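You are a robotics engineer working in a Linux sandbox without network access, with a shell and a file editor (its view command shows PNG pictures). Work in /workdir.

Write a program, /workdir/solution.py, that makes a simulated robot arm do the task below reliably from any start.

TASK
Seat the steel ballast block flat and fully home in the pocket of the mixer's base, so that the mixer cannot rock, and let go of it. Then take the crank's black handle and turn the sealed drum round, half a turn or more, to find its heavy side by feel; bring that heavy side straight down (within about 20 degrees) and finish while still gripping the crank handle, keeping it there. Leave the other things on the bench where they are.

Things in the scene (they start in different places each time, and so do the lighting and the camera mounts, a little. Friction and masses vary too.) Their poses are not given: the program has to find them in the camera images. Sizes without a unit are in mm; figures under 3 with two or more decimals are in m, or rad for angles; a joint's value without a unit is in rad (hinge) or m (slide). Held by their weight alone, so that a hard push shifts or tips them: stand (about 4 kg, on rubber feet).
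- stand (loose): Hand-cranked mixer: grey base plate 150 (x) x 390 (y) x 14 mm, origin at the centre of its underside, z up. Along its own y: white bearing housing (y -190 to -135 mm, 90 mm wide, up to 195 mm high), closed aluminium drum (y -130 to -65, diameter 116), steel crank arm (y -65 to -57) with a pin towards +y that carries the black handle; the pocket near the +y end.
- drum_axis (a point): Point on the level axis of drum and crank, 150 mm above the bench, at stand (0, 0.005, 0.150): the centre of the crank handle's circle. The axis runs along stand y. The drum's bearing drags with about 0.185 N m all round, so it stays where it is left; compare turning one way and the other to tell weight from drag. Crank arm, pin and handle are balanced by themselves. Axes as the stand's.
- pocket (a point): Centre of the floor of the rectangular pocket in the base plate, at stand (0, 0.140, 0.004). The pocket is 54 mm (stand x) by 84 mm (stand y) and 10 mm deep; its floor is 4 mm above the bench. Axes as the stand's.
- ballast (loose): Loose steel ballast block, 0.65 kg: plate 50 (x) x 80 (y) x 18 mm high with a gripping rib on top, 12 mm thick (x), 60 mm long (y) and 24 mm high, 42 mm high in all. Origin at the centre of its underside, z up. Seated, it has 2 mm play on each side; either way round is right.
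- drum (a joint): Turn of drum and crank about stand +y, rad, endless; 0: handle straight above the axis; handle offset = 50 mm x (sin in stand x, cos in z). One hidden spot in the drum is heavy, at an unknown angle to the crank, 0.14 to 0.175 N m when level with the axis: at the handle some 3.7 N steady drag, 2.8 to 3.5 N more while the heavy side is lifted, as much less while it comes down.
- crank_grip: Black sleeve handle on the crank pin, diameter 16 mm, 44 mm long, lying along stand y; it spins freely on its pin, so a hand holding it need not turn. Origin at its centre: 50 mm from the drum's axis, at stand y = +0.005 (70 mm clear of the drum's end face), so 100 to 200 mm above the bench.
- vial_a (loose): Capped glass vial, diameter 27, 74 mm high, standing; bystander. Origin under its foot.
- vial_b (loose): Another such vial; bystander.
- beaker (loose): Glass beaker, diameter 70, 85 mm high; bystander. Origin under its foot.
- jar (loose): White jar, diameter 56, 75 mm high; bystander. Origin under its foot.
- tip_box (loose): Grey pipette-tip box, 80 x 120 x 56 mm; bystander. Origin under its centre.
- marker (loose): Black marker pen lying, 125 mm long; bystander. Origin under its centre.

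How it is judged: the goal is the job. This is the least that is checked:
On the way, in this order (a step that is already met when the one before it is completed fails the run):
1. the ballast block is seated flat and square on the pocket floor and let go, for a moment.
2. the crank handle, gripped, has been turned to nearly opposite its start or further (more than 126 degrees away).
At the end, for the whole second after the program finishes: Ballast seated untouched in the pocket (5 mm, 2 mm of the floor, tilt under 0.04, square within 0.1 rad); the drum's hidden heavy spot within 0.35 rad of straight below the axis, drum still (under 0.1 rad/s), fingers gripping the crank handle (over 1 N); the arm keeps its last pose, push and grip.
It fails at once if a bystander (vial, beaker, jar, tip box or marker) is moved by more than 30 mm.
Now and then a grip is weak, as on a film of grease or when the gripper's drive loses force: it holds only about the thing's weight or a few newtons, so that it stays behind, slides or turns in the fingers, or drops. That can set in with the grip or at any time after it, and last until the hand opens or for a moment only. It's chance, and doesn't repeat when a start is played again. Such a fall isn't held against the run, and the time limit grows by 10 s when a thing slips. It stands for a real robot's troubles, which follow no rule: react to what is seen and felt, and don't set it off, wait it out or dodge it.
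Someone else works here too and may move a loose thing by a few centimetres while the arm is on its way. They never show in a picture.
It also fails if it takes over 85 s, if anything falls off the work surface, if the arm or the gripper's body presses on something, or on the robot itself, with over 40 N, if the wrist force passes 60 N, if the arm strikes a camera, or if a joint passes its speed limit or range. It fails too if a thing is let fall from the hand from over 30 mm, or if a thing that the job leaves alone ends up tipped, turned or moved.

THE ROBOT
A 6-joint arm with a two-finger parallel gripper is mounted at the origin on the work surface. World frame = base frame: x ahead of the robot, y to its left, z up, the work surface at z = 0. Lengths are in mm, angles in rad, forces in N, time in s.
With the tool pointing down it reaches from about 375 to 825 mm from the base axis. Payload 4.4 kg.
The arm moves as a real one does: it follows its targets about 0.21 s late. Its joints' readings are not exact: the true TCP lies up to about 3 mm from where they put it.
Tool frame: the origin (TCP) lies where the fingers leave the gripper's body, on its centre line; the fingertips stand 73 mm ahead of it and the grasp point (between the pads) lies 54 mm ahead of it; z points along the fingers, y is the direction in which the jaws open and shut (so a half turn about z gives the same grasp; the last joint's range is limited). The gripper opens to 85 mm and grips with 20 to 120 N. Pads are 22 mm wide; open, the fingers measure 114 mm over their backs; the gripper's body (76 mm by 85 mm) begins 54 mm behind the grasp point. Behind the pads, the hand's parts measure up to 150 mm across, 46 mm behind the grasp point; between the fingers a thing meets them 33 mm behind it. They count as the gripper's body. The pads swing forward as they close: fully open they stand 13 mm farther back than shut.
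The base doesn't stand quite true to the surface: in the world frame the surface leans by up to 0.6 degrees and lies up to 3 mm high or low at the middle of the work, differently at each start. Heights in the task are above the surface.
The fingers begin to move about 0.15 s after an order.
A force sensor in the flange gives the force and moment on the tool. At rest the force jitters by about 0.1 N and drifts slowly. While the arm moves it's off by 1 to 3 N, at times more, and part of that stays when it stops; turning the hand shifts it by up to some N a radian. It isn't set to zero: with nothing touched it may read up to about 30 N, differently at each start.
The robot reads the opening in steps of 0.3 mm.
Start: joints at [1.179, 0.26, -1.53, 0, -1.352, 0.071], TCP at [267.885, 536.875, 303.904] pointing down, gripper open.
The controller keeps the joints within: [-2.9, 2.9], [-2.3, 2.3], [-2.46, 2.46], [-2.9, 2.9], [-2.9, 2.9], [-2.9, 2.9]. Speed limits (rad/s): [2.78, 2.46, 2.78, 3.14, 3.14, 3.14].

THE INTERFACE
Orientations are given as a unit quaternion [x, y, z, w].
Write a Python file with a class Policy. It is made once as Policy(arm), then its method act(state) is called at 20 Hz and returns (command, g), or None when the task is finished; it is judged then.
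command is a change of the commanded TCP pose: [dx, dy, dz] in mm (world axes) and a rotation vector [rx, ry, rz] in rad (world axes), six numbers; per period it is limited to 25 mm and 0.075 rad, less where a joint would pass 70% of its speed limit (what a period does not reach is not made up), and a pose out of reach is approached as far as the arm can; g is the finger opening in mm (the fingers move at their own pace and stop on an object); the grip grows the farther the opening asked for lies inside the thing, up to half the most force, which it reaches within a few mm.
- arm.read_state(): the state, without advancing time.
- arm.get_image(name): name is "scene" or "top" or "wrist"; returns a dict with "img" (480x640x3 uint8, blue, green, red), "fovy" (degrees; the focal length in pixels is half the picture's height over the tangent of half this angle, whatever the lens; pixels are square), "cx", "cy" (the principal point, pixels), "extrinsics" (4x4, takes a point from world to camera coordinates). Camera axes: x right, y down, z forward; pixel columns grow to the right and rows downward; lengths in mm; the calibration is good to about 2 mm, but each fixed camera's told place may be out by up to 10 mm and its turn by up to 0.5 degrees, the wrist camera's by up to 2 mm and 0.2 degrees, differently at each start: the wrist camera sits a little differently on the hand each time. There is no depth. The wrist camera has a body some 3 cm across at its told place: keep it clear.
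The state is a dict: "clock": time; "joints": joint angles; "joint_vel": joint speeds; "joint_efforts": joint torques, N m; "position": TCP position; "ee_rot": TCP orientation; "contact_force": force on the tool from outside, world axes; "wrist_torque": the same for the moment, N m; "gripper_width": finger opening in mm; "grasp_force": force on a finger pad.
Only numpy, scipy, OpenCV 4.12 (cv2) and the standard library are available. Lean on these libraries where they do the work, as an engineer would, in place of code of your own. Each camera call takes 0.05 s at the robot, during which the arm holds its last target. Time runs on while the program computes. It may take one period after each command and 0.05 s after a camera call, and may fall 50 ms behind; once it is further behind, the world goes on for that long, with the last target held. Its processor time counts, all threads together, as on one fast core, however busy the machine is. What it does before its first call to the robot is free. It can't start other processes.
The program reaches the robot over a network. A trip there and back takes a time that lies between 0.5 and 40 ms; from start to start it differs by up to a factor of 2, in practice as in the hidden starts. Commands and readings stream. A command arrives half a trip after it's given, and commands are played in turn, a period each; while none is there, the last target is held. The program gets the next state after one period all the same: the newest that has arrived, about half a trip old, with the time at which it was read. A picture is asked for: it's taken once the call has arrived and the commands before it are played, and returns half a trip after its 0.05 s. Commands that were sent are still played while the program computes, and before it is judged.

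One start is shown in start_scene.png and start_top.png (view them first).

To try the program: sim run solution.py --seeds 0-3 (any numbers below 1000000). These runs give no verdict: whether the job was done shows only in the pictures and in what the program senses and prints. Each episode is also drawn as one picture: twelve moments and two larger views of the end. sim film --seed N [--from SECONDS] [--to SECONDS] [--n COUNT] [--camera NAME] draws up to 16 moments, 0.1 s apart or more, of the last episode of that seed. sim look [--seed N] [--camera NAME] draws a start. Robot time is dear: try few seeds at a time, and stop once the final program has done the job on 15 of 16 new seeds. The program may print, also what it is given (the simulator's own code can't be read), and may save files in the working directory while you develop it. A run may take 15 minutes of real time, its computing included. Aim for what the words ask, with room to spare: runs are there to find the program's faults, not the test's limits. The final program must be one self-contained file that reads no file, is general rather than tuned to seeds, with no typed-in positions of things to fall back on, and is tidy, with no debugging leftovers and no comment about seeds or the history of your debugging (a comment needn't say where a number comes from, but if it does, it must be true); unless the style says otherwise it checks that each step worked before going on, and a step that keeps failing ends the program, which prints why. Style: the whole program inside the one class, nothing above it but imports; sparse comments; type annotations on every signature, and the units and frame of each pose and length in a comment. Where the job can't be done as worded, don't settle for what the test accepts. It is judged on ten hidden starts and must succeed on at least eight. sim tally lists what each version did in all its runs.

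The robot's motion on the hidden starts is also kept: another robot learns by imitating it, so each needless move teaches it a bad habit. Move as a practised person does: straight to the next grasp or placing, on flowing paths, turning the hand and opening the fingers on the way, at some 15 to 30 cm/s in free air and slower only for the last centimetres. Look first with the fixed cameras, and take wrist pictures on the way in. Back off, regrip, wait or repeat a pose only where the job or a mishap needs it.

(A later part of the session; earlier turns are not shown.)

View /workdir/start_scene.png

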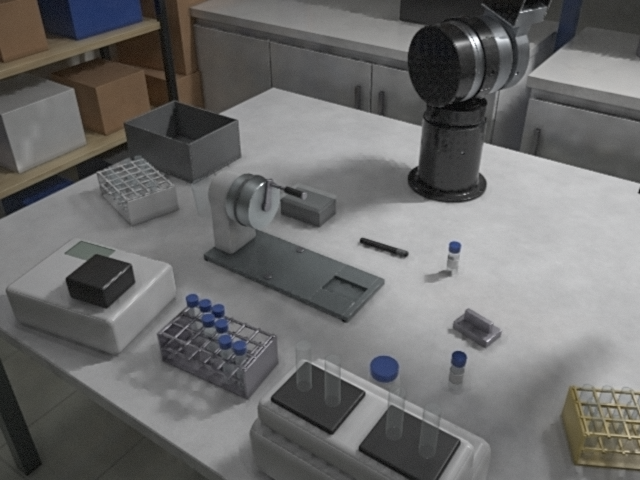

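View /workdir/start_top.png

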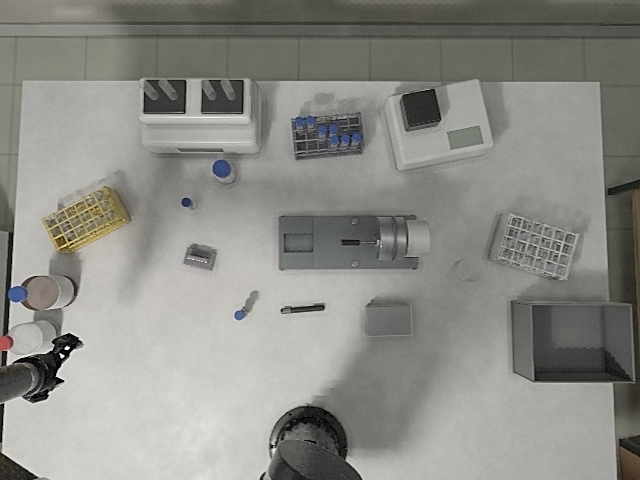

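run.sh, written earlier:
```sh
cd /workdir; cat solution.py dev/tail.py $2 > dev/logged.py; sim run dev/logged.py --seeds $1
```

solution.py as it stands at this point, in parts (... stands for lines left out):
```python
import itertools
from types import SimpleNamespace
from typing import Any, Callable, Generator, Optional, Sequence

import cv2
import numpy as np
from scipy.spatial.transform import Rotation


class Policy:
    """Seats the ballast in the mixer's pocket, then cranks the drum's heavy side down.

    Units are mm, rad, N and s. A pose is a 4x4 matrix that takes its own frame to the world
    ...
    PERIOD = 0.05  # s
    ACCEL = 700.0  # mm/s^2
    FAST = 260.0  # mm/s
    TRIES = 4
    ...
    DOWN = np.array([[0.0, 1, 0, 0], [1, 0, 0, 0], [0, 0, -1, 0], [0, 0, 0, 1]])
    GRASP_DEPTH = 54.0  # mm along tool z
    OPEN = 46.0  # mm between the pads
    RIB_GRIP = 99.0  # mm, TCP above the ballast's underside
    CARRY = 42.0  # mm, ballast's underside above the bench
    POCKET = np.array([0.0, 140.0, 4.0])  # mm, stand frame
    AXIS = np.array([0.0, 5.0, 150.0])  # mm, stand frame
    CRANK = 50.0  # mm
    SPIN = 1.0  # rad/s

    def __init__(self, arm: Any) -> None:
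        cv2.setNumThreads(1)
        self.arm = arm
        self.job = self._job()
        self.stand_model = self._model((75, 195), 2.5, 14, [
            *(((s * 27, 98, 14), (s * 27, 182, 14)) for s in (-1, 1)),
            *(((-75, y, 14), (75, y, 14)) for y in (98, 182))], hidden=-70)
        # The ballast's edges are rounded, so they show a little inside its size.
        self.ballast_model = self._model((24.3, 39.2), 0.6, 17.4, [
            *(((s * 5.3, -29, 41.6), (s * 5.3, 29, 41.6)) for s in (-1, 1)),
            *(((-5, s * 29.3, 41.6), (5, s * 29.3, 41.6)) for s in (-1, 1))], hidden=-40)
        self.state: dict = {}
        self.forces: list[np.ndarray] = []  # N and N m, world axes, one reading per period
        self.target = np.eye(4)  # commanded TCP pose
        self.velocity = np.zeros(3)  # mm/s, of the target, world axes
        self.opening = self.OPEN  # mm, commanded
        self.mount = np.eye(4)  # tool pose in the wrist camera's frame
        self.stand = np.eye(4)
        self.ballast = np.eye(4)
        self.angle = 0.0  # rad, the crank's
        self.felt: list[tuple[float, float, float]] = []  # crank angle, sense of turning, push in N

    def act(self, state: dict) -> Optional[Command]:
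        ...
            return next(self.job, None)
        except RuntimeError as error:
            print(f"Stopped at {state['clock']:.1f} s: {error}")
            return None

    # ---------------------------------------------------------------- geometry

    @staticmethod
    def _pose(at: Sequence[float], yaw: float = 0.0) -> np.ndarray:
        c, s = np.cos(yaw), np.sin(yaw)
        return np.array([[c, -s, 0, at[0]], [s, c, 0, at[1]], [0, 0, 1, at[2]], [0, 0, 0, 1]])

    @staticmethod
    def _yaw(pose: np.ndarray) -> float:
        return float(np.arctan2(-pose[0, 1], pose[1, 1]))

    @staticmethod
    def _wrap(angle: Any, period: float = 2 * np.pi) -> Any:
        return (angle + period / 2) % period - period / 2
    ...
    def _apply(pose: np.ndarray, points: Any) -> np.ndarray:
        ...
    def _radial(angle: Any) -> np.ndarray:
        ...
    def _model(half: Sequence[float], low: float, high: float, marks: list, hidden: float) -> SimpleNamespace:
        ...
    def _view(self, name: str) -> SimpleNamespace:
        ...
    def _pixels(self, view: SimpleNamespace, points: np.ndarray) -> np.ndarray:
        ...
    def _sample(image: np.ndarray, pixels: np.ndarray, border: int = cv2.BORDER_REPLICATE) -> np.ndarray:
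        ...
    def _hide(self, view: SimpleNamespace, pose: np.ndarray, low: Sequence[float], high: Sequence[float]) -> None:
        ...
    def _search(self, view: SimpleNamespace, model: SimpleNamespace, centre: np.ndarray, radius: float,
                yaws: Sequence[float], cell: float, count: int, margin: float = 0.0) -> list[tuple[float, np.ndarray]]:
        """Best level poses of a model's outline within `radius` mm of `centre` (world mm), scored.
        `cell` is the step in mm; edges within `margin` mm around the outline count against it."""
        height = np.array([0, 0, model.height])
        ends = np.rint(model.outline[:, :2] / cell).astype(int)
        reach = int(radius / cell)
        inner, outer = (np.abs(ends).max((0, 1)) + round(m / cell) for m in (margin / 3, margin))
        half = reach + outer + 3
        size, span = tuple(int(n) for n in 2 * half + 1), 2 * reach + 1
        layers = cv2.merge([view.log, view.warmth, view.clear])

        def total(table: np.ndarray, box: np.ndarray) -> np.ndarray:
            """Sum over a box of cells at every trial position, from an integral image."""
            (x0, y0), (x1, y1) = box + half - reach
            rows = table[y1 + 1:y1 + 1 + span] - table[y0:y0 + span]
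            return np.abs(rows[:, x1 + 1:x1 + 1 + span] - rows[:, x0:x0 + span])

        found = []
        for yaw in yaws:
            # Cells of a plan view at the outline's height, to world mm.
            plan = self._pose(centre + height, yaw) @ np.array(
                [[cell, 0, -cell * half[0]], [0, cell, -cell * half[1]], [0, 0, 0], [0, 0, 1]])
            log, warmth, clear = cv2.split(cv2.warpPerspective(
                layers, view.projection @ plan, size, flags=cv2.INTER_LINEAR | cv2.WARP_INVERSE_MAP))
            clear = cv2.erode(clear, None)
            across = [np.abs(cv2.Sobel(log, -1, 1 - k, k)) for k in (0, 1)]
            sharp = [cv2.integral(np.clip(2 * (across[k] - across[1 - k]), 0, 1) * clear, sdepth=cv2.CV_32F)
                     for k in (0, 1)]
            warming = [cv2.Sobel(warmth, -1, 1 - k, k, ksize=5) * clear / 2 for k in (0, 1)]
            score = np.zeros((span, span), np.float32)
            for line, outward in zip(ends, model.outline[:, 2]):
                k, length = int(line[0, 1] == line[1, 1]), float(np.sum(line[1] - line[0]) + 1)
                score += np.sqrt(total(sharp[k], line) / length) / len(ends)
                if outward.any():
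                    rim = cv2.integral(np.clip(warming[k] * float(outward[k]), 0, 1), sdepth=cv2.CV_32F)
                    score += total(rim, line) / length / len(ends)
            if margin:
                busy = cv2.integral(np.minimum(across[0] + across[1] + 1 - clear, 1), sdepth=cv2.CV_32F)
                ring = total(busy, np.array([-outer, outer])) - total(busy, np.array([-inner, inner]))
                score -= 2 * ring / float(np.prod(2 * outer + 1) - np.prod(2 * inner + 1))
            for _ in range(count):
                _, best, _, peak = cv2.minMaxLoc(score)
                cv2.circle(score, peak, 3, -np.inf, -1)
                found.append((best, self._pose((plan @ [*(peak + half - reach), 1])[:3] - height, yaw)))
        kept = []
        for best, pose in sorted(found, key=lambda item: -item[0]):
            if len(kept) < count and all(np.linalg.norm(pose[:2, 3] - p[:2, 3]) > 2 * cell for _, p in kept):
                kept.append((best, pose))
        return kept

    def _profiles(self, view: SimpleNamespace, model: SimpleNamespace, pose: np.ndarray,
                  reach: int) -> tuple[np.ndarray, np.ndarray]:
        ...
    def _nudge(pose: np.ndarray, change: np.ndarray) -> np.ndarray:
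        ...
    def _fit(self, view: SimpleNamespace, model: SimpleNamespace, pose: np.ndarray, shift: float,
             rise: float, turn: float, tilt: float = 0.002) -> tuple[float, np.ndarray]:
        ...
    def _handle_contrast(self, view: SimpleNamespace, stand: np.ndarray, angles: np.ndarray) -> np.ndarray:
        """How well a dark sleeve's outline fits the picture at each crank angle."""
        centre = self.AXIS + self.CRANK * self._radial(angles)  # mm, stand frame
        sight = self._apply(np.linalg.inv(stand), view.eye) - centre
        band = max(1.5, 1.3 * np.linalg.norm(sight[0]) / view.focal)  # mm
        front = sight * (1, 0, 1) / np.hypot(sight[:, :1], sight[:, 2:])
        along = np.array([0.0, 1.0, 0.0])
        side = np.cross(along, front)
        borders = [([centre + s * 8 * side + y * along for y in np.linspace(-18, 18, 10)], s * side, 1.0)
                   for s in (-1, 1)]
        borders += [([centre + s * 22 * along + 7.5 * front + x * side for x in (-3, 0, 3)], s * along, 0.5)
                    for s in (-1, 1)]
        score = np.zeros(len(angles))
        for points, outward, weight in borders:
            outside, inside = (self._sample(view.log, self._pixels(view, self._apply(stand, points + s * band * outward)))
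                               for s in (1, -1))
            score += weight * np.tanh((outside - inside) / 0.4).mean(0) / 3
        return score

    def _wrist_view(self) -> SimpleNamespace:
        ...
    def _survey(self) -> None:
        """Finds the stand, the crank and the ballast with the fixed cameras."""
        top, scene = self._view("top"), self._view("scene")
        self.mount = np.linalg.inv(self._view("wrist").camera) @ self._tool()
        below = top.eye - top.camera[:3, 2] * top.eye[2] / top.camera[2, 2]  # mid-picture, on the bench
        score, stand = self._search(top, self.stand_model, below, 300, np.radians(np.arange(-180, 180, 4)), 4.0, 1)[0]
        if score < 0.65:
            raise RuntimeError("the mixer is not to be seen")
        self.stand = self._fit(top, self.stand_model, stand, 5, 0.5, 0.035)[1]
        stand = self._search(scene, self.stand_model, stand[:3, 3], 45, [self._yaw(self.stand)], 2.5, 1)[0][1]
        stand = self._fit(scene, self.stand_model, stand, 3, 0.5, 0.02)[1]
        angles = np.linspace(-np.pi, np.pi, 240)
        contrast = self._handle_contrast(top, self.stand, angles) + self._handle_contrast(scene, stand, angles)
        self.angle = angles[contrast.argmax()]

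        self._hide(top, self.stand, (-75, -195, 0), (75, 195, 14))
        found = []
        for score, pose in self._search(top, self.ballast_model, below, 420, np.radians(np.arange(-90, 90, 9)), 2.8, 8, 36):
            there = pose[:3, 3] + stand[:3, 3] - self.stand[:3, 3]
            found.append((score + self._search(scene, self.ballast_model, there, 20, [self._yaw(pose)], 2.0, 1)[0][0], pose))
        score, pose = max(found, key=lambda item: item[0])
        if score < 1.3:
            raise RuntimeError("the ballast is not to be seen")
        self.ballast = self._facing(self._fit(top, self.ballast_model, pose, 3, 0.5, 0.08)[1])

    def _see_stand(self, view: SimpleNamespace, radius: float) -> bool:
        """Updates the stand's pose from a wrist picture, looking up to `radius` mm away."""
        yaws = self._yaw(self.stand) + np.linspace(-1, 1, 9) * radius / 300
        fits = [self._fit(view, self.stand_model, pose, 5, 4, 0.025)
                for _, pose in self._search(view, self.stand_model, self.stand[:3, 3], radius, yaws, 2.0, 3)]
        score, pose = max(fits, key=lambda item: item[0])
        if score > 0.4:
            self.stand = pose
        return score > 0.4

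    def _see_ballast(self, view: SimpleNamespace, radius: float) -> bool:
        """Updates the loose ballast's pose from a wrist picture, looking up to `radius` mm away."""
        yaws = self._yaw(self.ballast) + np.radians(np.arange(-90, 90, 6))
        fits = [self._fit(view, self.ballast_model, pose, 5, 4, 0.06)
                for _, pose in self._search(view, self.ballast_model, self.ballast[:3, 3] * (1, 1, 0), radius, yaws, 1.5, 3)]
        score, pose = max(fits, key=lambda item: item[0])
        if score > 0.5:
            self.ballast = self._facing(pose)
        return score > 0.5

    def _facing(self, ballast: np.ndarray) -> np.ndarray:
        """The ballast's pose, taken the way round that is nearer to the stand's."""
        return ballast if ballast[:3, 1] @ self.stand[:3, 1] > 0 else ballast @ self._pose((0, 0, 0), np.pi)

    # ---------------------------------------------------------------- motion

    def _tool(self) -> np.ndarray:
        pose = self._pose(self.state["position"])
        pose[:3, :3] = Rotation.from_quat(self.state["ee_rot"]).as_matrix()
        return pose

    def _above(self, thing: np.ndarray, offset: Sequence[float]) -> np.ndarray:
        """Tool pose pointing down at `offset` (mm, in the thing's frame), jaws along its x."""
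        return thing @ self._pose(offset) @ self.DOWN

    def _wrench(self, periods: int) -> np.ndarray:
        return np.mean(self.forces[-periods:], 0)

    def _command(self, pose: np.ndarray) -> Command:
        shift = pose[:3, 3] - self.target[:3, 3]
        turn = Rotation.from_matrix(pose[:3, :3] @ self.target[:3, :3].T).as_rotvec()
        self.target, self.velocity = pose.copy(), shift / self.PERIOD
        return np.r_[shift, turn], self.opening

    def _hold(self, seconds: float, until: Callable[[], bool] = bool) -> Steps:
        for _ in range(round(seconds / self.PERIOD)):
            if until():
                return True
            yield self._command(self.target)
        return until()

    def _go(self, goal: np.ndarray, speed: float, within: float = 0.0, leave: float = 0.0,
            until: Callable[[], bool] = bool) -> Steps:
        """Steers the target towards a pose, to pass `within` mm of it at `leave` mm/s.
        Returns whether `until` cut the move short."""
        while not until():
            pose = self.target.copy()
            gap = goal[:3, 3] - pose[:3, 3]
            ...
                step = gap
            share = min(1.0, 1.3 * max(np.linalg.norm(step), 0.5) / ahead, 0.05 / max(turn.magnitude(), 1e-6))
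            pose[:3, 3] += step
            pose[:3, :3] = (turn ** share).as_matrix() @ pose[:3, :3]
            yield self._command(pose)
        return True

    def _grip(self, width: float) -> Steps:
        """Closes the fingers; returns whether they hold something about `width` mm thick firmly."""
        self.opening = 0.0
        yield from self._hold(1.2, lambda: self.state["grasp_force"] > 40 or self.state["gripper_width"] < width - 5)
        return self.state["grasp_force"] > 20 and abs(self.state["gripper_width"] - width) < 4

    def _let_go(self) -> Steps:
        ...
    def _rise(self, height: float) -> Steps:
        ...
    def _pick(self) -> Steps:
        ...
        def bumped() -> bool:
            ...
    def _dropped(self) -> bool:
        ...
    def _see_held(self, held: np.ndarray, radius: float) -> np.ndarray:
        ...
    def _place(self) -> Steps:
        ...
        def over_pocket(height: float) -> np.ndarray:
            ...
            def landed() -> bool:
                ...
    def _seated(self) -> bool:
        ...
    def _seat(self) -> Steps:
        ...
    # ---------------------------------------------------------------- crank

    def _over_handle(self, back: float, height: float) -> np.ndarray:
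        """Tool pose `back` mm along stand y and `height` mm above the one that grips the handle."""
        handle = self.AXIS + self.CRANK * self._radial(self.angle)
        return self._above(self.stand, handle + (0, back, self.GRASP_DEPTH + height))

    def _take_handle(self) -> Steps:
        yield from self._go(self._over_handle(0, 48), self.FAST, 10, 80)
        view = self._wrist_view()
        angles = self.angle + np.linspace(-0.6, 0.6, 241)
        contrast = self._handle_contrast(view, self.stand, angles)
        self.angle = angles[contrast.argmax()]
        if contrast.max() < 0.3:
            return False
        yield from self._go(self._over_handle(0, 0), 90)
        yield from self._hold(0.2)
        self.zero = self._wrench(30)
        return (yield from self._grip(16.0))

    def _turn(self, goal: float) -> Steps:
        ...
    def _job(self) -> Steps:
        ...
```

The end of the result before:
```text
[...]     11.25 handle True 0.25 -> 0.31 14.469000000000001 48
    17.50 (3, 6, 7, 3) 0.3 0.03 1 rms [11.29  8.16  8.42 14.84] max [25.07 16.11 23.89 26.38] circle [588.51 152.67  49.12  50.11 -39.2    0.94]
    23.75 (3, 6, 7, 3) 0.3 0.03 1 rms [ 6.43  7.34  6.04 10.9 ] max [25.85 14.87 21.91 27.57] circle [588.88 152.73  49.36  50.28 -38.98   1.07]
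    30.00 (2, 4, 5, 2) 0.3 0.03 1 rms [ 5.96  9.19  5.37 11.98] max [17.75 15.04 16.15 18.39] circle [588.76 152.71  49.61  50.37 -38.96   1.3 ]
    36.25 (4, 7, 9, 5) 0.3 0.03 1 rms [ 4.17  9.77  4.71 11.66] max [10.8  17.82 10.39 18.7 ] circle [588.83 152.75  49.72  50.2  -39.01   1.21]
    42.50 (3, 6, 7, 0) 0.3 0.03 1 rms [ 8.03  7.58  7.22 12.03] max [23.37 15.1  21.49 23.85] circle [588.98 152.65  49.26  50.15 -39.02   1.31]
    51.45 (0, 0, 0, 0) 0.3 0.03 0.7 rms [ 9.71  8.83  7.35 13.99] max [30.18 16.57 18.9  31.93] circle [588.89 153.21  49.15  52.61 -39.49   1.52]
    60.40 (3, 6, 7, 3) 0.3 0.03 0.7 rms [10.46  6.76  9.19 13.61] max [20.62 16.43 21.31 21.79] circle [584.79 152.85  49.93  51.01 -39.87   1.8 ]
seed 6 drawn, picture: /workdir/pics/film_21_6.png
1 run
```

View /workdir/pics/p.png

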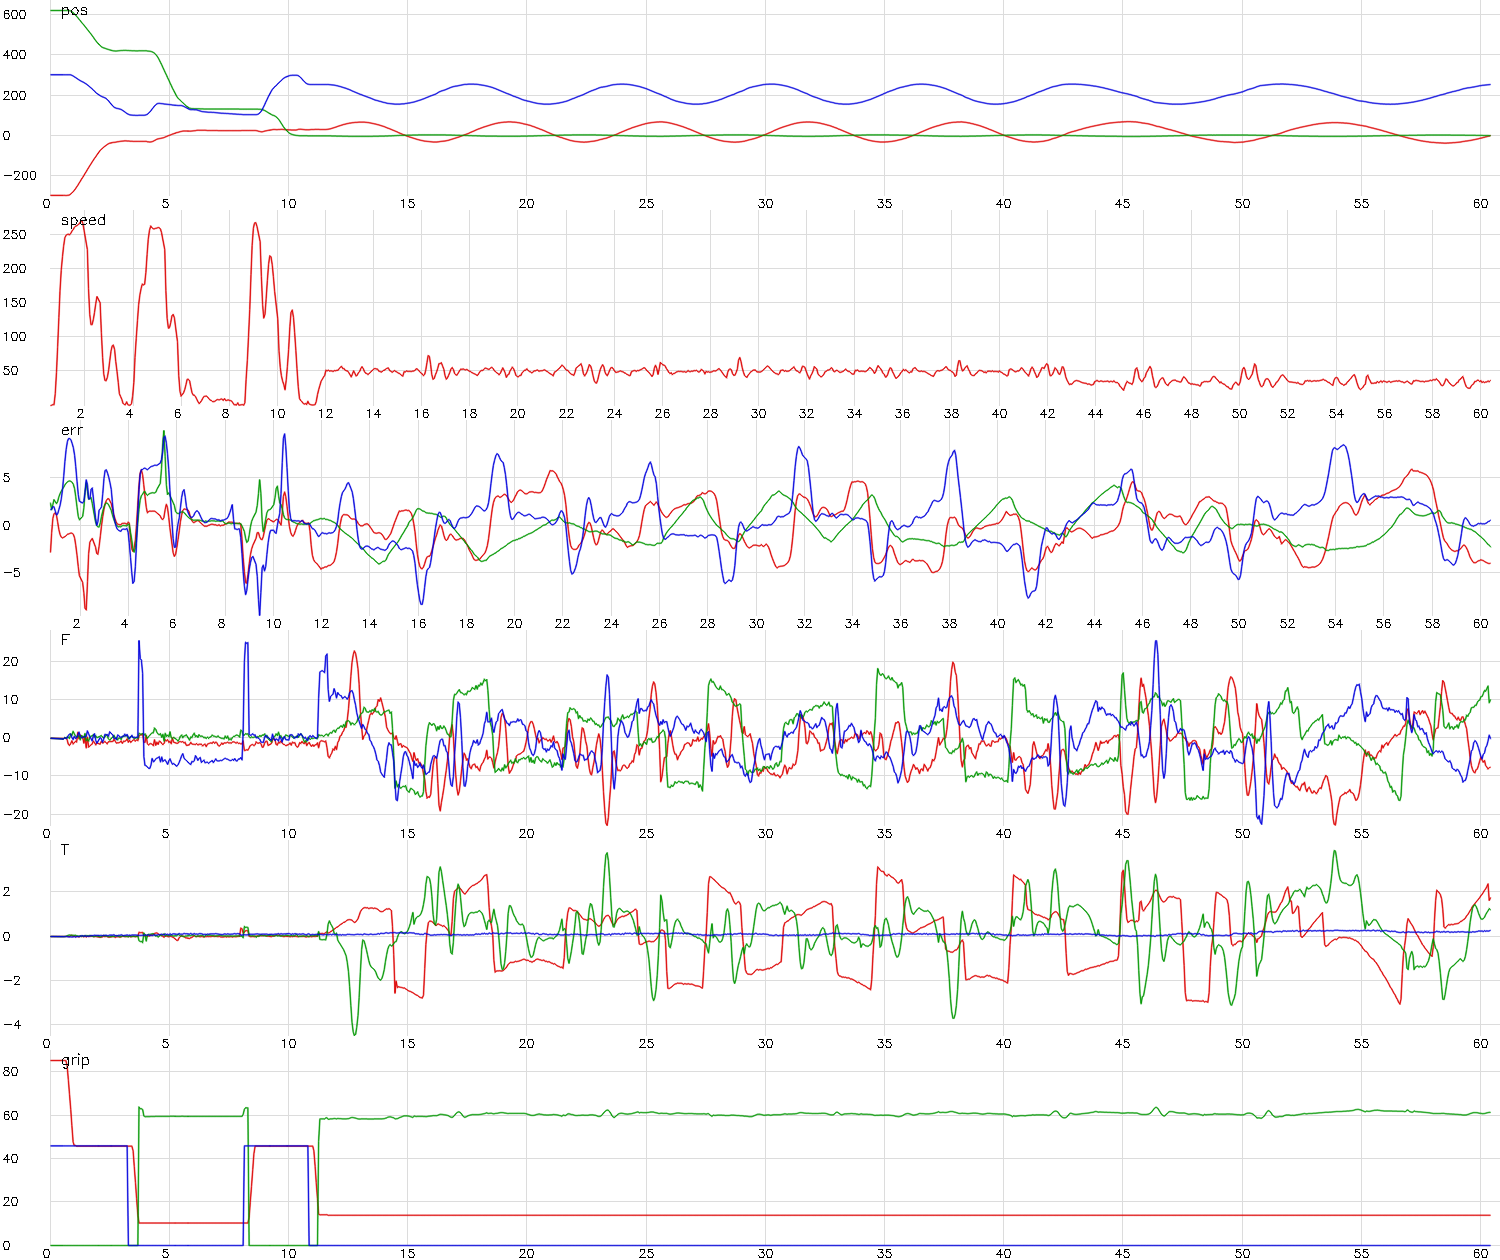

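```bash
cd /workdir; python3 - <<'E'
s=open('solution.py').read()
s=s.replace("    SPIN = 1.0  # rad/s\n","    SPIN = 1.0  # rad/s\n    SWEEP = 4.0  # rad turned before the heavy side is judged\n")
s=s.replace('''        self.felt: list''','''        self.caps = np.zeros((0, 2))  # mm, world x and y of points on the vials' and the jar's caps
        self.felt: list''')
s=s.replace("cv2.circle(score, peak, 3, -np.inf, -1)","cv2.circle(score, peak, round(apart / cell), -np.inf, -1)").replace("> 2 * cell for","> apart for")
s=s.replace("        layers = cv2.merge","        apart = max(2.5 * cell, margin)\n        layers = cv2.merge")
s=s.replace('''            outside, inside = (self._sample(view.log, self._pixels(view, self._apply(stand, points + s * band * outward)))
                               for s in (1, -1))
            score += weight * np.tanh((outside - inside) / 0.4).mean(0) / 3
''','''            outside, inside = (self._pixels(view, self._apply(stand, points + s * band * outward)) for s in (1, -1))
            step = self._sample(view.log, outside) - self._sample(view.log, inside)
            score += weight * np.tanh(step / 0.4).mean(0) / 3
''')
s=s.replace('''        self._hide(top, self.stand, (-75, -195, 0), (75, 195, 14))
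''','''        rows, columns = np.nonzero(top.clear == 0)
        on_caps = np.c_[columns, rows, np.ones(len(rows))] @ np.linalg.inv(
            top.projection @ self._pose((0, 0, 75))[:, [0, 1, 3]]).T
        self.caps = on_caps[:, :2] / on_caps[:, 2:]

        self._hide(top, self.stand, (-75, -195, 0), (75, 195, 14))
''')
s=s.replace('''        for score, pose in self._search(top, self.ballast_model, below, 420, np.radians(np.arange(-90, 90, 9)), 2.8, 8, 36):
            there = pose[:3, 3] + stand[:3, 3] - self.stand[:3, 3]
            found.append((score + self._search(scene, self.ballast_model, there, 20, [self._yaw(pose)], 2.0, 1)[0][0], pose))
''','''        yaws = np.radians(np.arange(-90, 90, 9))
        for score, pose in self._search(top, self.ballast_model, below, 420, yaws, 2.8, 4, margin=36):
            there = pose[:3, 3] + stand[:3, 3] - self.stand[:3, 3]  # where the scene camera would put it
            score += self._search(scene, self.ballast_model, there, 20, [self._yaw(pose)], 2.0, 1)[0][0]
            found.append((score, pose))
''')
s=s.replace("        score, stand = self._search(top, self.stand_model, below, 300, np.radians(np.arange(-180, 180, 4)), 4.0, 1)[0]\n","        yaws = np.radians(np.arange(-180, 180, 4))\n        score, stand = self._search(top, self.stand_model, below, 300, yaws, 4.0, 1)[0]\n")
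a=s.index("    def _see_stand");b=s.index("    def _facing")
s=s[:a]+'''    def _see_stand(self, view: SimpleNamespace, radius: float) -> bool:
        """Updates the stand's pose from a wrist picture, looking up to `radius` mm away."""
        yaws = self._yaw(self.stand) + np.linspace(-1, 1, 9) * radius / 300
        fits = [self._fit(view, self.stand_model, pose, 5, 4, 0.025)
                for _, pose in self._search(view, self.stand_model, self.stand[:3, 3], radius, yaws, 2.0, 3)]
        score, pose = max(fits, key=lambda item: item[0])
        if score > 0.6:
            self.stand = pose
        return score > 0.6

    def _see_ballast(self, view: SimpleNamespace, radius: float) -> bool:
        """Updates the loose ballast's pose from a wrist picture, looking up to `radius` mm away."""
        yaws = self._yaw(self.ballast) + np.radians(np.arange(-90, 90, 6))
        centre = np.r_[self.ballast[:2, 3], self.stand[2, 3]]
        fits = []
        for _, pose in self._search(view, self.ballast_model, centre, radius, yaws, 1.5, 3):
            fits.append(self._fit(view, self.ballast_model, pose, 5, 4, 0.06))
            if np.all(np.abs(self._apply(np.linalg.inv(self.stand), pose[:3, 3])[:2]) < (125, 245)):
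                # It may lie on the base plate, or lean on its edge or on the pocket's rim.
                ray = view.eye - self._apply(pose, (0, 0, 18))
                for lift, pitch, roll in ((14, 0, 0), (9, 0.16, 0), (9, -0.16, 0), (9, 0, 0.24), (9, 0, -0.24)):
                    guess = self._turned(self._pose(ray * lift / ray[2]) @ pose, (0, 0, 18), (pitch, roll, 0))
                    score, fitted = self._fit(view, self.ballast_model, guess, 4, 3, 0.06, 0.08)
                    fits.append((score - 0.04, fitted))
        score, pose = max(fits, key=lambda item: item[0])
        if score > 0.58:
            self.ballast = self._facing(pose)
        return score > 0.58

    def _see_held(self, held: np.ndarray, radius: float) -> np.ndarray:
        """From one picture, updates the stand's pose and returns the ballast's in the tool frame.
        `held` is the latter as it was gripped; it may have slid or swung since."""
        view = self._wrist_view()
        score, ballast = self._fit(view, self.ballast_model, view.tool @ held, 3, 1, 0.01)
        pitches = (0.0,) if score > 0.65 else (0.0, -0.15, 0.15, -0.3, 0.3)
        for slide, pitch in itertools.product((0, 8, 16), pitches):
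            if slide or pitch:
                guess = self._turned(view.tool @ self._pose((0, 0, slide)) @ held, (0, 0, 34), (pitch, 0, 0))
                other, pose = self._fit(view, self.ballast_model, guess, 4, 3, 0.01, 0.05 if pitch else 0.002)
                if other - 0.1 > score:
                    score, ballast = other - 0.1, pose
        self._hide(view, ballast, (-27, -42, -1), (27, 42, 20))
        self._hide(view, ballast, (-8, -32, 18), (8, 32, 44))
        self._see_stand(view, radius)
        return np.linalg.inv(view.tool) @ ballast

    def _see_handle(self, view: SimpleNamespace) -> tuple[float, float]:
        """The best contrast of the handle near the crank angle expected, and its angle."""
        angles = self.angle + np.linspace(-0.8, 0.8, 321)
        contrast = self._handle_contrast(view, self.stand, angles)
        return float(contrast.max()), float(angles[contrast.argmax()])

'''+s[b:]
a=s.index("    @staticmethod\n    def _nudge");b=s.index("    def _fit(")
nudge=s[a:b];s=s[:a]+s[b:]
s=s.replace("    @staticmethod\n    def _radial",nudge+'''    def _turned(self, pose: np.ndarray, pivot: Sequence[float], turn: Sequence[float]) -> np.ndarray:
        """Turns a pose by a rotation vector (rad) about a pivot (mm), both in its own frame."""
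        return self._nudge(pose, np.r_[pivot, turn]) @ self._pose(np.negative(pivot))

    @staticmethod
    def _radial''')
s=s[:s.index("    def _grip(")]+'''    def _approach(self, goal: np.ndarray) -> Steps:
        """Lowers the open fingers round a thing; returns whether they got there untouched."""
        zero = self._wrench(6)

        def bumped() -> bool:
            return self._wrench(1)[2] - zero[2] > 8

        return not ((yield from self._go(goal, 80, until=bumped)) or (yield from self._hold(0.15, bumped)))

    def _grip(self, width: float) -> Steps:
        """Closes the fingers; returns whether they hold something about `width` mm thick firmly."""
        self.opening = 0.0
        yield from self._hold(0.9, lambda: self.state["grasp_force"] > 40 or self.state["gripper_width"] < width - 5)
        return self.state["grasp_force"] > 20 and abs(self.state["gripper_width"] - width) < 4

    def _let_go(self) -> Steps:
        """Opens the fingers and draws them up clear."""
        self.opening = self.OPEN
        yield from self._hold(1.0, lambda: self._empty() or self.state["gripper_width"] > 20)
        yield from self._go(self._pose((0, 0, 40)) @ self.target, self.FAST, 15, 150)

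    def _empty(self) -> bool:
        return self.state["gripper_width"] < 7

    # ---------------------------------------------------------------- ballast

    def _pick(self) -> Steps:
        """Grips the ballast's rib, looking on the way in; returns whether the grip is good."""
        for height, radius in ((80, 90), (190, 170)):
            level = self._pose(self.ballast[:3, 3], self._yaw(self.ballast))
            yield from self._go(self._above(level, (0, 0, self.RIB_GRIP + height)), self.FAST, 35, 170)
            if self._see_ballast(self._wrist_view(), radius):
                break
        else:
            raise RuntimeError("the ballast is not to be found standing upright")
        for _ in range(self.TRIES):
            expected = self.ballast[:2, 3]
            yield from self._go(self._above(self.ballast, (0, 0, self.RIB_GRIP + 36)), 170, 6, 70)
            if not self._see_ballast(self._wrist_view(), 60):
                return False
            if np.linalg.norm(self.ballast[:2, 3] - expected) < 8:
                return ((yield from self._approach(self._above(self.ballast, (0, 0, self.RIB_GRIP))))
                        and (yield from self._grip(12.0)))
        return False

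    def _carry_height(self) -> float:
        """mm above the bench: low, so that a slip does no harm, unless a vial or the jar is in the way."""
        route = np.linspace(self.ballast[:2, 3], self._apply(self.stand, self.POCKET)[:2], 30)
        return self.CARRY + (70 if cdist(route, self.caps).min(initial=np.inf) < 45 else 0)

    def _place(self) -> Steps:
        """Carries the ballast over and sets it down; returns whether it got as far as the pocket."""
        gripped = np.linalg.inv(self._tool()) @ self.ballast  # tool frame; the pads square and centre it
        gripped[:3, :3], gripped[1, 3] = self.DOWN[:3, :3], 0.0
        held = gripped
        aim = np.zeros(3)  # mm, stand frame: correction learnt from touching the rim

        def over_pocket(height: float) -> np.ndarray:
            level = self._pose(self._apply(self.stand, self.POCKET + aim + (0, 0, height)), self._yaw(self.stand))
            return level @ np.linalg.inv(held)

        def landed() -> bool:
            return self._wrench(1)[2] - zero[2] > 4 or self._empty()

        carry = self._carry_height()
        if ((yield from self._go(self._pose((0, 0, carry)) @ self.target, 150, 20, 150, self._empty))
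                or (yield from self._go(over_pocket(carry - self.POCKET[2]), self.FAST, 45, 170, self._empty))):
            return False
        held = self._see_held(gripped, 60)
        for _ in range(self.TRIES):
            if (yield from self._go(over_pocket(26), 170, until=self._empty)):
                return False
            held = self._see_held(gripped, 20)
            yield from self._go(over_pocket(14), 45, 1, 10, self._empty)
            zero = self._wrench(5)
            yield from self._go(over_pocket(-8), 8, until=landed)  # the arm is stiff and answers late
            load = self._wrench(1) - zero
            height = self._apply(np.linalg.inv(self.stand) @ self._tool(), held[:3, 3])[2] - self.POCKET[2]
            yield self._command(self._pose((0, 0, self.state["position"][2] - self.target[2, 3])) @ self.target)
            if self._empty() or height < 5:
                break
            # It came down on the rim, and the moment shows on which side.
            side = self.stand[:3, :3].T @ (-load[4], load[3], 0) / (25, 40, 1)
            aim -= 1.5 * side / np.linalg.norm(side)
        return True

    def _seated(self) -> bool:
        view = self._wrist_view()
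        self._see_stand(view, 30)
        self.ballast = home = self.stand @ self._pose(self.POCKET)
        if not self._see_ballast(view, 40):
            return False
        error = np.linalg.inv(home) @ self.ballast
        return bool(np.all(np.abs(error[:3, 3]) < (3.5, 3.5, 7)) and error[2, 2] > np.cos(0.08)
                    and abs(self._yaw(error)) < 0.08)

    def _seat(self) -> Steps:
        for _ in range(self.TRIES):
            picked = yield from self._pick()
            placed = picked and (yield from self._place())
            if picked and not placed:
                self.ballast = self._pose(self.state["position"] * (1, 1, 0), self._yaw(self.ballast))
            yield from self._let_go()
            if placed:
                yield from self._go(self._over_handle(80, 45), self.FAST, 70, 200)
                if self._seated():
                    return
        raise RuntimeError("the ballast could not be seated")

    # ---------------------------------------------------------------- crank

    def _over_handle(self, back: float, height: float) -> np.ndarray:
        """Tool pose `back` mm along stand y and `height` mm above the one that grips the handle."""
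        handle = self.AXIS + self.CRANK * self._radial(self.angle)
        return self._above(self.stand, handle + (0, back, self.GRASP_DEPTH + height))

    def _reach_handle(self) -> Steps:
        """Brings the open fingers round the handle, looking on the way in; returns whether it could."""
        for _ in range(self.TRIES):
            yield from self._go(self._over_handle(0, 48), self.FAST, 10, 80)
            view = self._wrist_view()
            score, stand = self._fit(view, self.stand_model, self.stand, 3, 2, 0.01)
            contrast, angle = self._see_handle(view)
            if score < 0.5 or contrast < 0.3:
                yield from self._go(self._over_handle(110, 60), self.FAST)
                self._see_stand(self._wrist_view(), 60)
                continue
            error, self.angle = abs(angle - self.angle), angle
            if error < 0.2:
                return (yield from self._approach(self._over_handle(0, 0)))
        return False

    def _heavy_down(self) -> Optional[float]:
        """The crank angle at which the heavy side is down, or None if what was felt makes no sense."""
        angle, sense, push = np.transpose(self.felt)
        terms = np.c_[sense, np.sin(angle), np.cos(angle)]
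        drag, a, b = fit = np.linalg.lstsq(terms, push, rcond=None)[0]
        sound = 2.5 < drag < 6.5 and 1.8 < np.hypot(a, b) < 5.0 and np.std(terms @ fit - push) < 1.1
        return float(np.arctan2(-b, a)) if sound else None

    def _friction_lead(self, velocity: np.ndarray) -> np.ndarray:
        """Shift (mm) and turn (rad), world axes, that make up for the joints' friction at a TCP velocity.

        Under load a joint trails its target by a fixed angle. Left alone, that angle's flip at each
        reversal throws the hand off the crank's circle hard enough to shift the mixer.
        """
        base, shoulder = self.state["joints"][:2]
        tcp, up, out = self.state["position"], np.array([0, 0, 1.0]), np.array([np.cos(base), np.sin(base), 0])
        level = np.cross(up, out)
        # Base, shoulder, elbow and wrist joints with the tool pointing down: axes, and points in world mm.
        axes = np.array([up, level, level, level])
        points = np.array([0 * up, 345 * up, 345 * up + 376 * (np.sin(shoulder) * out + np.cos(shoulder) * up),
                           tcp + 293 * up])
        shifts = np.cross(axes, tcp - points)
        rates = np.linalg.solve(np.c_[shifts, axes @ level].T, np.r_[velocity, 0])
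        leads = np.tanh(rates / (0.003, 0.02, 0.02, 0.015)) * (0.004, 0.007, 0.0085, 0.005)
        return np.r_[leads @ shifts, leads[1:].sum() * level]

    def _crank(self, zero: np.ndarray) -> Steps:
        """Turns the gripped handle, feels for the heavy side and brings it down; returns whether the
        grip lasted. `zero` is the force read with nothing touched (N, world axes)."""
        axes, start = self.stand[:3, :3], self.target.copy()
        centre = start[:3, 3] - self.CRANK * axes @ self._radial(self.angle)  # of the target's circle, world mm
        hub = self._grasp_point() - self.CRANK * axes @ self._radial(self.angle)  # of the hand's, world mm
        aim, rate, goal, lead, arrived = self.angle, 0.0, None, np.zeros(6), 0
        while arrived < 8:
            offset = axes.T @ (self._grasp_point() - hub)
            moved = self._wrap(np.arctan2(offset[0], offset[2]) - self.angle)
            self.angle += moved
            radial, tangent = self._radial(self.angle + np.array([0, np.pi / 2])) @ axes.T
            stray = np.hypot(offset[0], offset[2]) - self.CRANK
            hub += 0.02 * stray * radial
            force = self._wrench(1)[:3] - zero
            if self.state["grasp_force"] < 20 or abs(stray) > 6 or np.linalg.norm(force) > 42:
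                del self.felt[-20:]
                return False
            if abs(moved) > 0.4 * self.SPIN * self.PERIOD:
                self.felt.append((self.angle, np.sign(moved), -force @ tangent))

            if self.felt and np.ptp(self.felt, axis=0)[0] > self.SWEEP and (goal is None or abs(goal - aim) > 0.3):
                down = self._heavy_down()
                if down is None:
                    self.felt.clear()
                    return False
                near = aim + 0.4 * rate if goal is None else goal
                goal = near + self._wrap(down - near)
            left = np.pi if goal is None else goal - aim
            wanted = np.sign(left) * min(self.SPIN, np.sqrt(3 * abs(left)), abs(left) / self.PERIOD)
            rate += np.clip(wanted - rate, -3 * self.PERIOD, 3 * self.PERIOD)
            aim += rate * self.PERIOD
            if abs(left) < 0.005:
                arrived += 1
            else:
                heading = np.sign(rate) * axes @ self._radial(aim + np.pi / 2)
                lead += 0.6 * (self._friction_lead(self.SPIN * self.CRANK * heading) - lead)

            centre += 0.25 * (force - (force @ tangent) * tangent) * self.PERIOD  # gives way to side loads
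            pose = self._pose(centre + self.CRANK * axes @ self._radial(aim) + lead[:3])
            pose[:3, :3] = Rotation.from_rotvec(lead[3:]).as_matrix() @ start[:3, :3]
            yield self._command(pose)
        return (yield from self._rest_at(goal))

    def _rest_at(self, goal: float) -> Steps:
        """Stops pushing and lets the drum come to rest; returns whether the handle is held at `goal` rad."""
        yield from self._go(self._tool(), 30)
        for _ in range(8):
            before = self._grasp_point()
            yield from self._hold(0.3)
            if np.linalg.norm(self._grasp_point() - before) < 0.4:
                break
        return self.state["grasp_force"] > 20 and abs(self.angle - goal) < 0.15

    def _job(self) -> Steps:
        self.target = self._tool()
        self._survey()
        yield from self._seat()
        free, zero = len(self.forces) - 5, None
        for _ in range(self.TRIES + 1):
            if (yield from self._reach_handle()):
                if zero is None:  # averaged over the way up and down, as the reading depends on the motion
                    zero = self._wrench(len(self.forces) - free)[:3]
                if (yield from self._grip(15.0)) and (yield from self._crank(zero)):
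                    return
            yield from self._let_go()
        raise RuntimeError("the crank could not be held and turned")
'''
s=s.replace("    def _above(self",'''    def _grasp_point(self) -> np.ndarray:
        return self._apply(self._tool(), (0, 0, self.GRASP_DEPTH))

    def _above(self''')
s=s.replace("from scipy.spatial.transform","from scipy.spatial.distance import cdist\nfrom scipy.spatial.transform")
open('solution.py','w').write(s)
s=open('dev/tail.py').read()
a=s.index("    def _take_handle");b=s.index("    #MORE")
s=s[:a]+'''    def _see_handle(s,v):
        r=super()._see_handle(v);s.say(f'handle {s.angle:.2f} -> {r[1]:.2f} contrast {r[0]:.2f} stand {s.best(True):.2f}');return r
    def _carry_height(s):
        r=super()._carry_height();s.say('carry',r,cdist(np.linspace(s.ballast[:2,3],s._apply(s.stand,s.POCKET)[:2],30),s.caps).min().round());return r
    def _crank(s,z):
        s.zero=z;n=len(s.forces);s.say('crank from',round(s.angle,2),s.state['gripper_width']);r=yield from super()._crank(z);F=np.array(s.forces[n:]+s.forces[-1:])[:,:3]-z
        s.say('crank',r,round(s.angle,2),'grip',round(s.state['grasp_force']),'maxF',abs(F).max(0))
        if len(s.felt)>20:
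            a,e,p=np.transpose(s.felt);X=np.c_[e,np.sin(a),np.cos(a)];w=np.linalg.lstsq(X,p,rcond=None)[0];s.say(f'  drag {w[0]:.2f} W {np.hypot(*w[1:]):.2f} res {np.std(X@w-p):.2f} err {s._wrap(s.angle-np.arctan2(-w[2],w[1])):.3f}')
        if r: s._view('wrist')
        return r
'''+s[b:]
open('dev/tail.py','w').write(s)
E
bash dev/run.sh 7-10
```

```text
seed 7: ran (19.16 s, 0.8 s of it while the program computed)
  peaks (forces smoothed over 0.04 s; joint_speed as a share of its limit): {'wrist_N': 23.4, 'joint_speed': 0.44}
  printed:
    log 8
     1.68 ballast True 0.94 [461.04222649 355.84936444   3.92352547] yaw 0.455 tilt [-2.40618162e-05 -2.28062977e-04]
     2.22 ballast True 0.92 [461.11 356.49   2.95] yaw 0.451 tilt [ 0. -0.]
     3.45 pick True 10.374 61
     3.45 carry 42.0 135.0
     4.85 stand False 0.48 [612.78 121.7    4.26] -0.160
     4.85 held 0.81 (array([ 1.17, -0.82, 98.51]), array([ 0., -0., -0.]))
     5.38 stand True 0.80 [610.46 123.96   6.76] -0.171
     5.38 held 0.77 (array([ 0.77,  1.59, 99.53]), array([-0.01, -0.  , -0.  ]))
     8.12 place True [-1.34 -0.46 97.61]
     9.17 stand True 0.92 [610.44 123.85   6.88] -0.170
     9.17 ballast True 0.80 [611.7  140.14   9.18] yaw -0.167 tilt [ 0. -0.]
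     9.17 seated False 0.80 [-1.51 16.27  2.31] yaw 0.003 tilt [-0.  0.]
    10.07 ballast True 0.68 [663.4  130.72  -1.62] yaw -0.171 tilt [-0. -0.]
    10.81 ballast True 0.68 [660.53 132.46  11.57] yaw -0.159 tilt [-0.13 -0.15]
    12.03 pick False 0.8190000000000001 0
    12.43 ballast False 0.61 [660.53 132.46  11.57] yaw -0.159 tilt [-0.13 -0.15]
    13.07 ballast True 0.66 [660.8  130.26   1.21] yaw -0.163 tilt [-0.17 -0.14]
    14.59 ballast False 0.55 [660.8  130.26   1.21] yaw -0.163 tilt [-0.17 -0.14]
    14.59 pick False 45.864000000000004 0
    15.28 ballast False 0.55 [660.8  130.26   1.21] yaw -0.163 tilt [-0.17 -0.14]
    15.81 ballast True 0.65 [660.71 130.14   1.34] yaw -0.161 tilt [-0.18 -0.15]
    17.29 ballast False 0.54 [660.71 130.14   1.34] yaw -0.161 tilt [-0.18 -0.15]
    17.29 pick False 45.864000000000004 0
    Stopped at 17.8 s: the ballast could not be seated
seed 8: ran (22.23 s, 0.27 s of it while the program computed)
  peaks (forces smoothed over 0.04 s; joint_speed as a share of its limit): {'wrist_N': 41.67, 'joint_speed': 0.28}; upsets: ['ballast was moved 16 mm at 1.9 s']
  printed:
    log 7
     1.96 ballast True 0.93 [532.61393236 325.52945383  -1.3526074 ] yaw -0.173 tilt [ 0.00040767 -0.00038615]
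     2.50 ballast True 1.04 [532.05 327.04  -1.62] yaw -0.178 tilt [ 0. -0.]
     3.79 pick True 10.374 60
     3.79 carry 42.0 121.0
     4.89 stand True 0.78 [538.67 134.47   2.61] 0.169
     4.89 held 1.02 (array([ 1.49, -0.85, 97.38]), array([-0., -0.,  0.]))
     5.39 stand True 0.89 [539.   134.42   3.19] 0.166
     5.39 held 0.84 (array([ 1.38, -0.79, 97.43]), array([ 0.01, -0.  , -0.  ]))
     7.84 place True [ 0.66 -1.15 98.25]
     8.84 stand True 0.92 [539.47 134.6    4.25] 0.163
     8.84 ballast True 1.00 [539.12 134.64   7.53] yaw 0.161 tilt [0. 0.]
     8.84 seated True 1.00 [-0.34  0.1   3.28] yaw -0.002 tilt [0. 0.]
     9.64 handle -0.54 -> -0.48 contrast 0.45 stand 1.04
    11.03 crank from -0.48 13.923000000000002
    11.63 crank False -0.33 grip 61 maxF [22.84 19.65 29.92]
    12.28 handle -0.33 -> -0.11 contrast 0.51 stand 1.06
    12.28 handle -0.11 -> -0.11 contrast 0.53 stand 1.07
    13.92 crank from -0.11 13.923000000000002
    20.82 crank True 3.3 grip 60 maxF [21.1  25.38 27.55]
    20.82   drag 4.66 W 3.19 res 0.55 err -0.049
seed 9: ran (17.52 s, 0.57 s of it while the program computed)
  peaks (forces smoothed over 0.04 s; joint_speed as a share of its limit): {'wrist_N': 25.9, 'joint_speed': 0.44}; upsets: ['ballast was moved 22 mm at 1.7 s']
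  printed:
    log 6
     1.82 ballast True 0.78 [488.28957301 351.40048981  -2.12273057] yaw 0.585 tilt [-5.09038492e-04 -9.75992216e-05]
     2.46 ballast True 0.77 [487.8  352.25  -0.88] yaw 0.602 tilt [0. 0.]
     3.69 pick True 10.374 62
     3.69 carry 42.0 137.0
     5.29 stand True 0.75 [584.63  38.97   2.89] 0.168
     5.29 held 0.90 (array([-0.46,  0.42, 98.6 ]), array([ 0.,  0., -0.]))
     5.83 stand True 0.84 [585.31  38.26   3.52] 0.164
     5.83 held 0.81 (array([-0.64,  0.51, 99.31]), array([ 0.,  0., -0.]))
     8.51 place True [-0.21  0.86 97.96]
     9.51 stand True 0.78 [585.35  38.     4.56] 0.163
     9.51 ballast False 0.49 [585.35  38.     4.56] yaw 0.163 tilt [ 0. -0.]
     9.51 seated False 0.49 [0. 0. 0.] yaw 0.000 tilt [0. 0.]
    10.35 ballast True 0.67 [537.31  33.93   6.23] yaw 0.163 tilt [-0. -0.]
    10.98 ballast True 0.70 [533.72  30.4    0.14] yaw 0.175 tilt [-0.16 -0.15]
    12.37 pick False 6.5520000000000005 0
    12.77 ballast False 0.54 [533.72  30.4    0.14] yaw 0.175 tilt [-0.16 -0.15]
    13.35 ballast True 0.62 [532.48  44.6   -4.52] yaw 0.159 tilt [ 0. -0.]
    14.78 ballast True 0.64 [536.48  29.73  -1.28] yaw 0.191 tilt [ 0.06 -0.19]
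    15.05 ballast False 0.56 [536.48  29.73  -1.28] yaw 0.191 tilt [ 0.06 -0.19]
    15.05 pick False 45.864000000000004 0
    15.48 ballast False 0.56 [536.48  29.73  -1.28] yaw 0.191 tilt [ 0.06 -0.19]
    16.01 ballast False 0.59 [536.48  29.73  -1.28] yaw 0.191 tilt [ 0.06 -0.19]
    Stopped at 16.0 s: the ballast is not to be found standing upright
seed 10: ran (22.02 s, 0.31 s of it while the program computed)
  peaks (forces smoothed over 0.04 s; joint_speed as a share of its limit): {'wrist_N': 29.79, 'joint_speed': 0.39}
  printed:
    log 9
     1.94 ballast True 0.94 [483.80442304 292.02597526   5.38886469] yaw 0.487 tilt [-5.92526301e-04 -7.60171191e-05]
     2.42 ballast True 1.01 [483.67 290.06   2.15] yaw 0.479 tilt [0. 0.]
     3.72 pick True 10.374 62
     3.72 carry 42.0 127.0
     5.22 stand False 0.45 [644.17  28.19   3.62] -0.216
     5.22 held 0.97 (array([ 0.08, -1.69, 98.27]), array([ 0.01, -0.  , -0.  ]))
     5.75 stand True 0.80 [641.75  25.59   3.53] -0.210
     5.75 held 0.78 (array([-0.26, -1.61, 99.62]), array([ 0.01, -0.  , -0.  ]))
     8.28 place True [ 1.88  0.61 99.66]
     9.33 stand True 0.92 [641.73  25.92   3.28] -0.219
     9.33 ballast True 1.04 [641.75  25.12   2.52] yaw -0.211 tilt [ 0. -0.]
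     9.33 seated True 1.04 [ 0.19 -0.77 -0.76] yaw 0.008 tilt [0. 0.]
    10.13 handle -0.01 -> -0.01 contrast 0.86 stand 1.07
    11.57 crank from -0.01 14.196
    20.62 crank True 1.38 grip 60 maxF [21.11 15.86 27.53]
    20.62   drag 4.42 W 3.28 res 0.53 err -0.111
seed 7 drawn, picture: /workdir/pics/film_25_7.png
seed 8 drawn, picture: /workdir/pics/film_25_8.png
seed 9 drawn, picture: /workdir/pics/film_25_9.png
seed 10 drawn, picture: /workdir/pics/film_25_10.png
4 run
```

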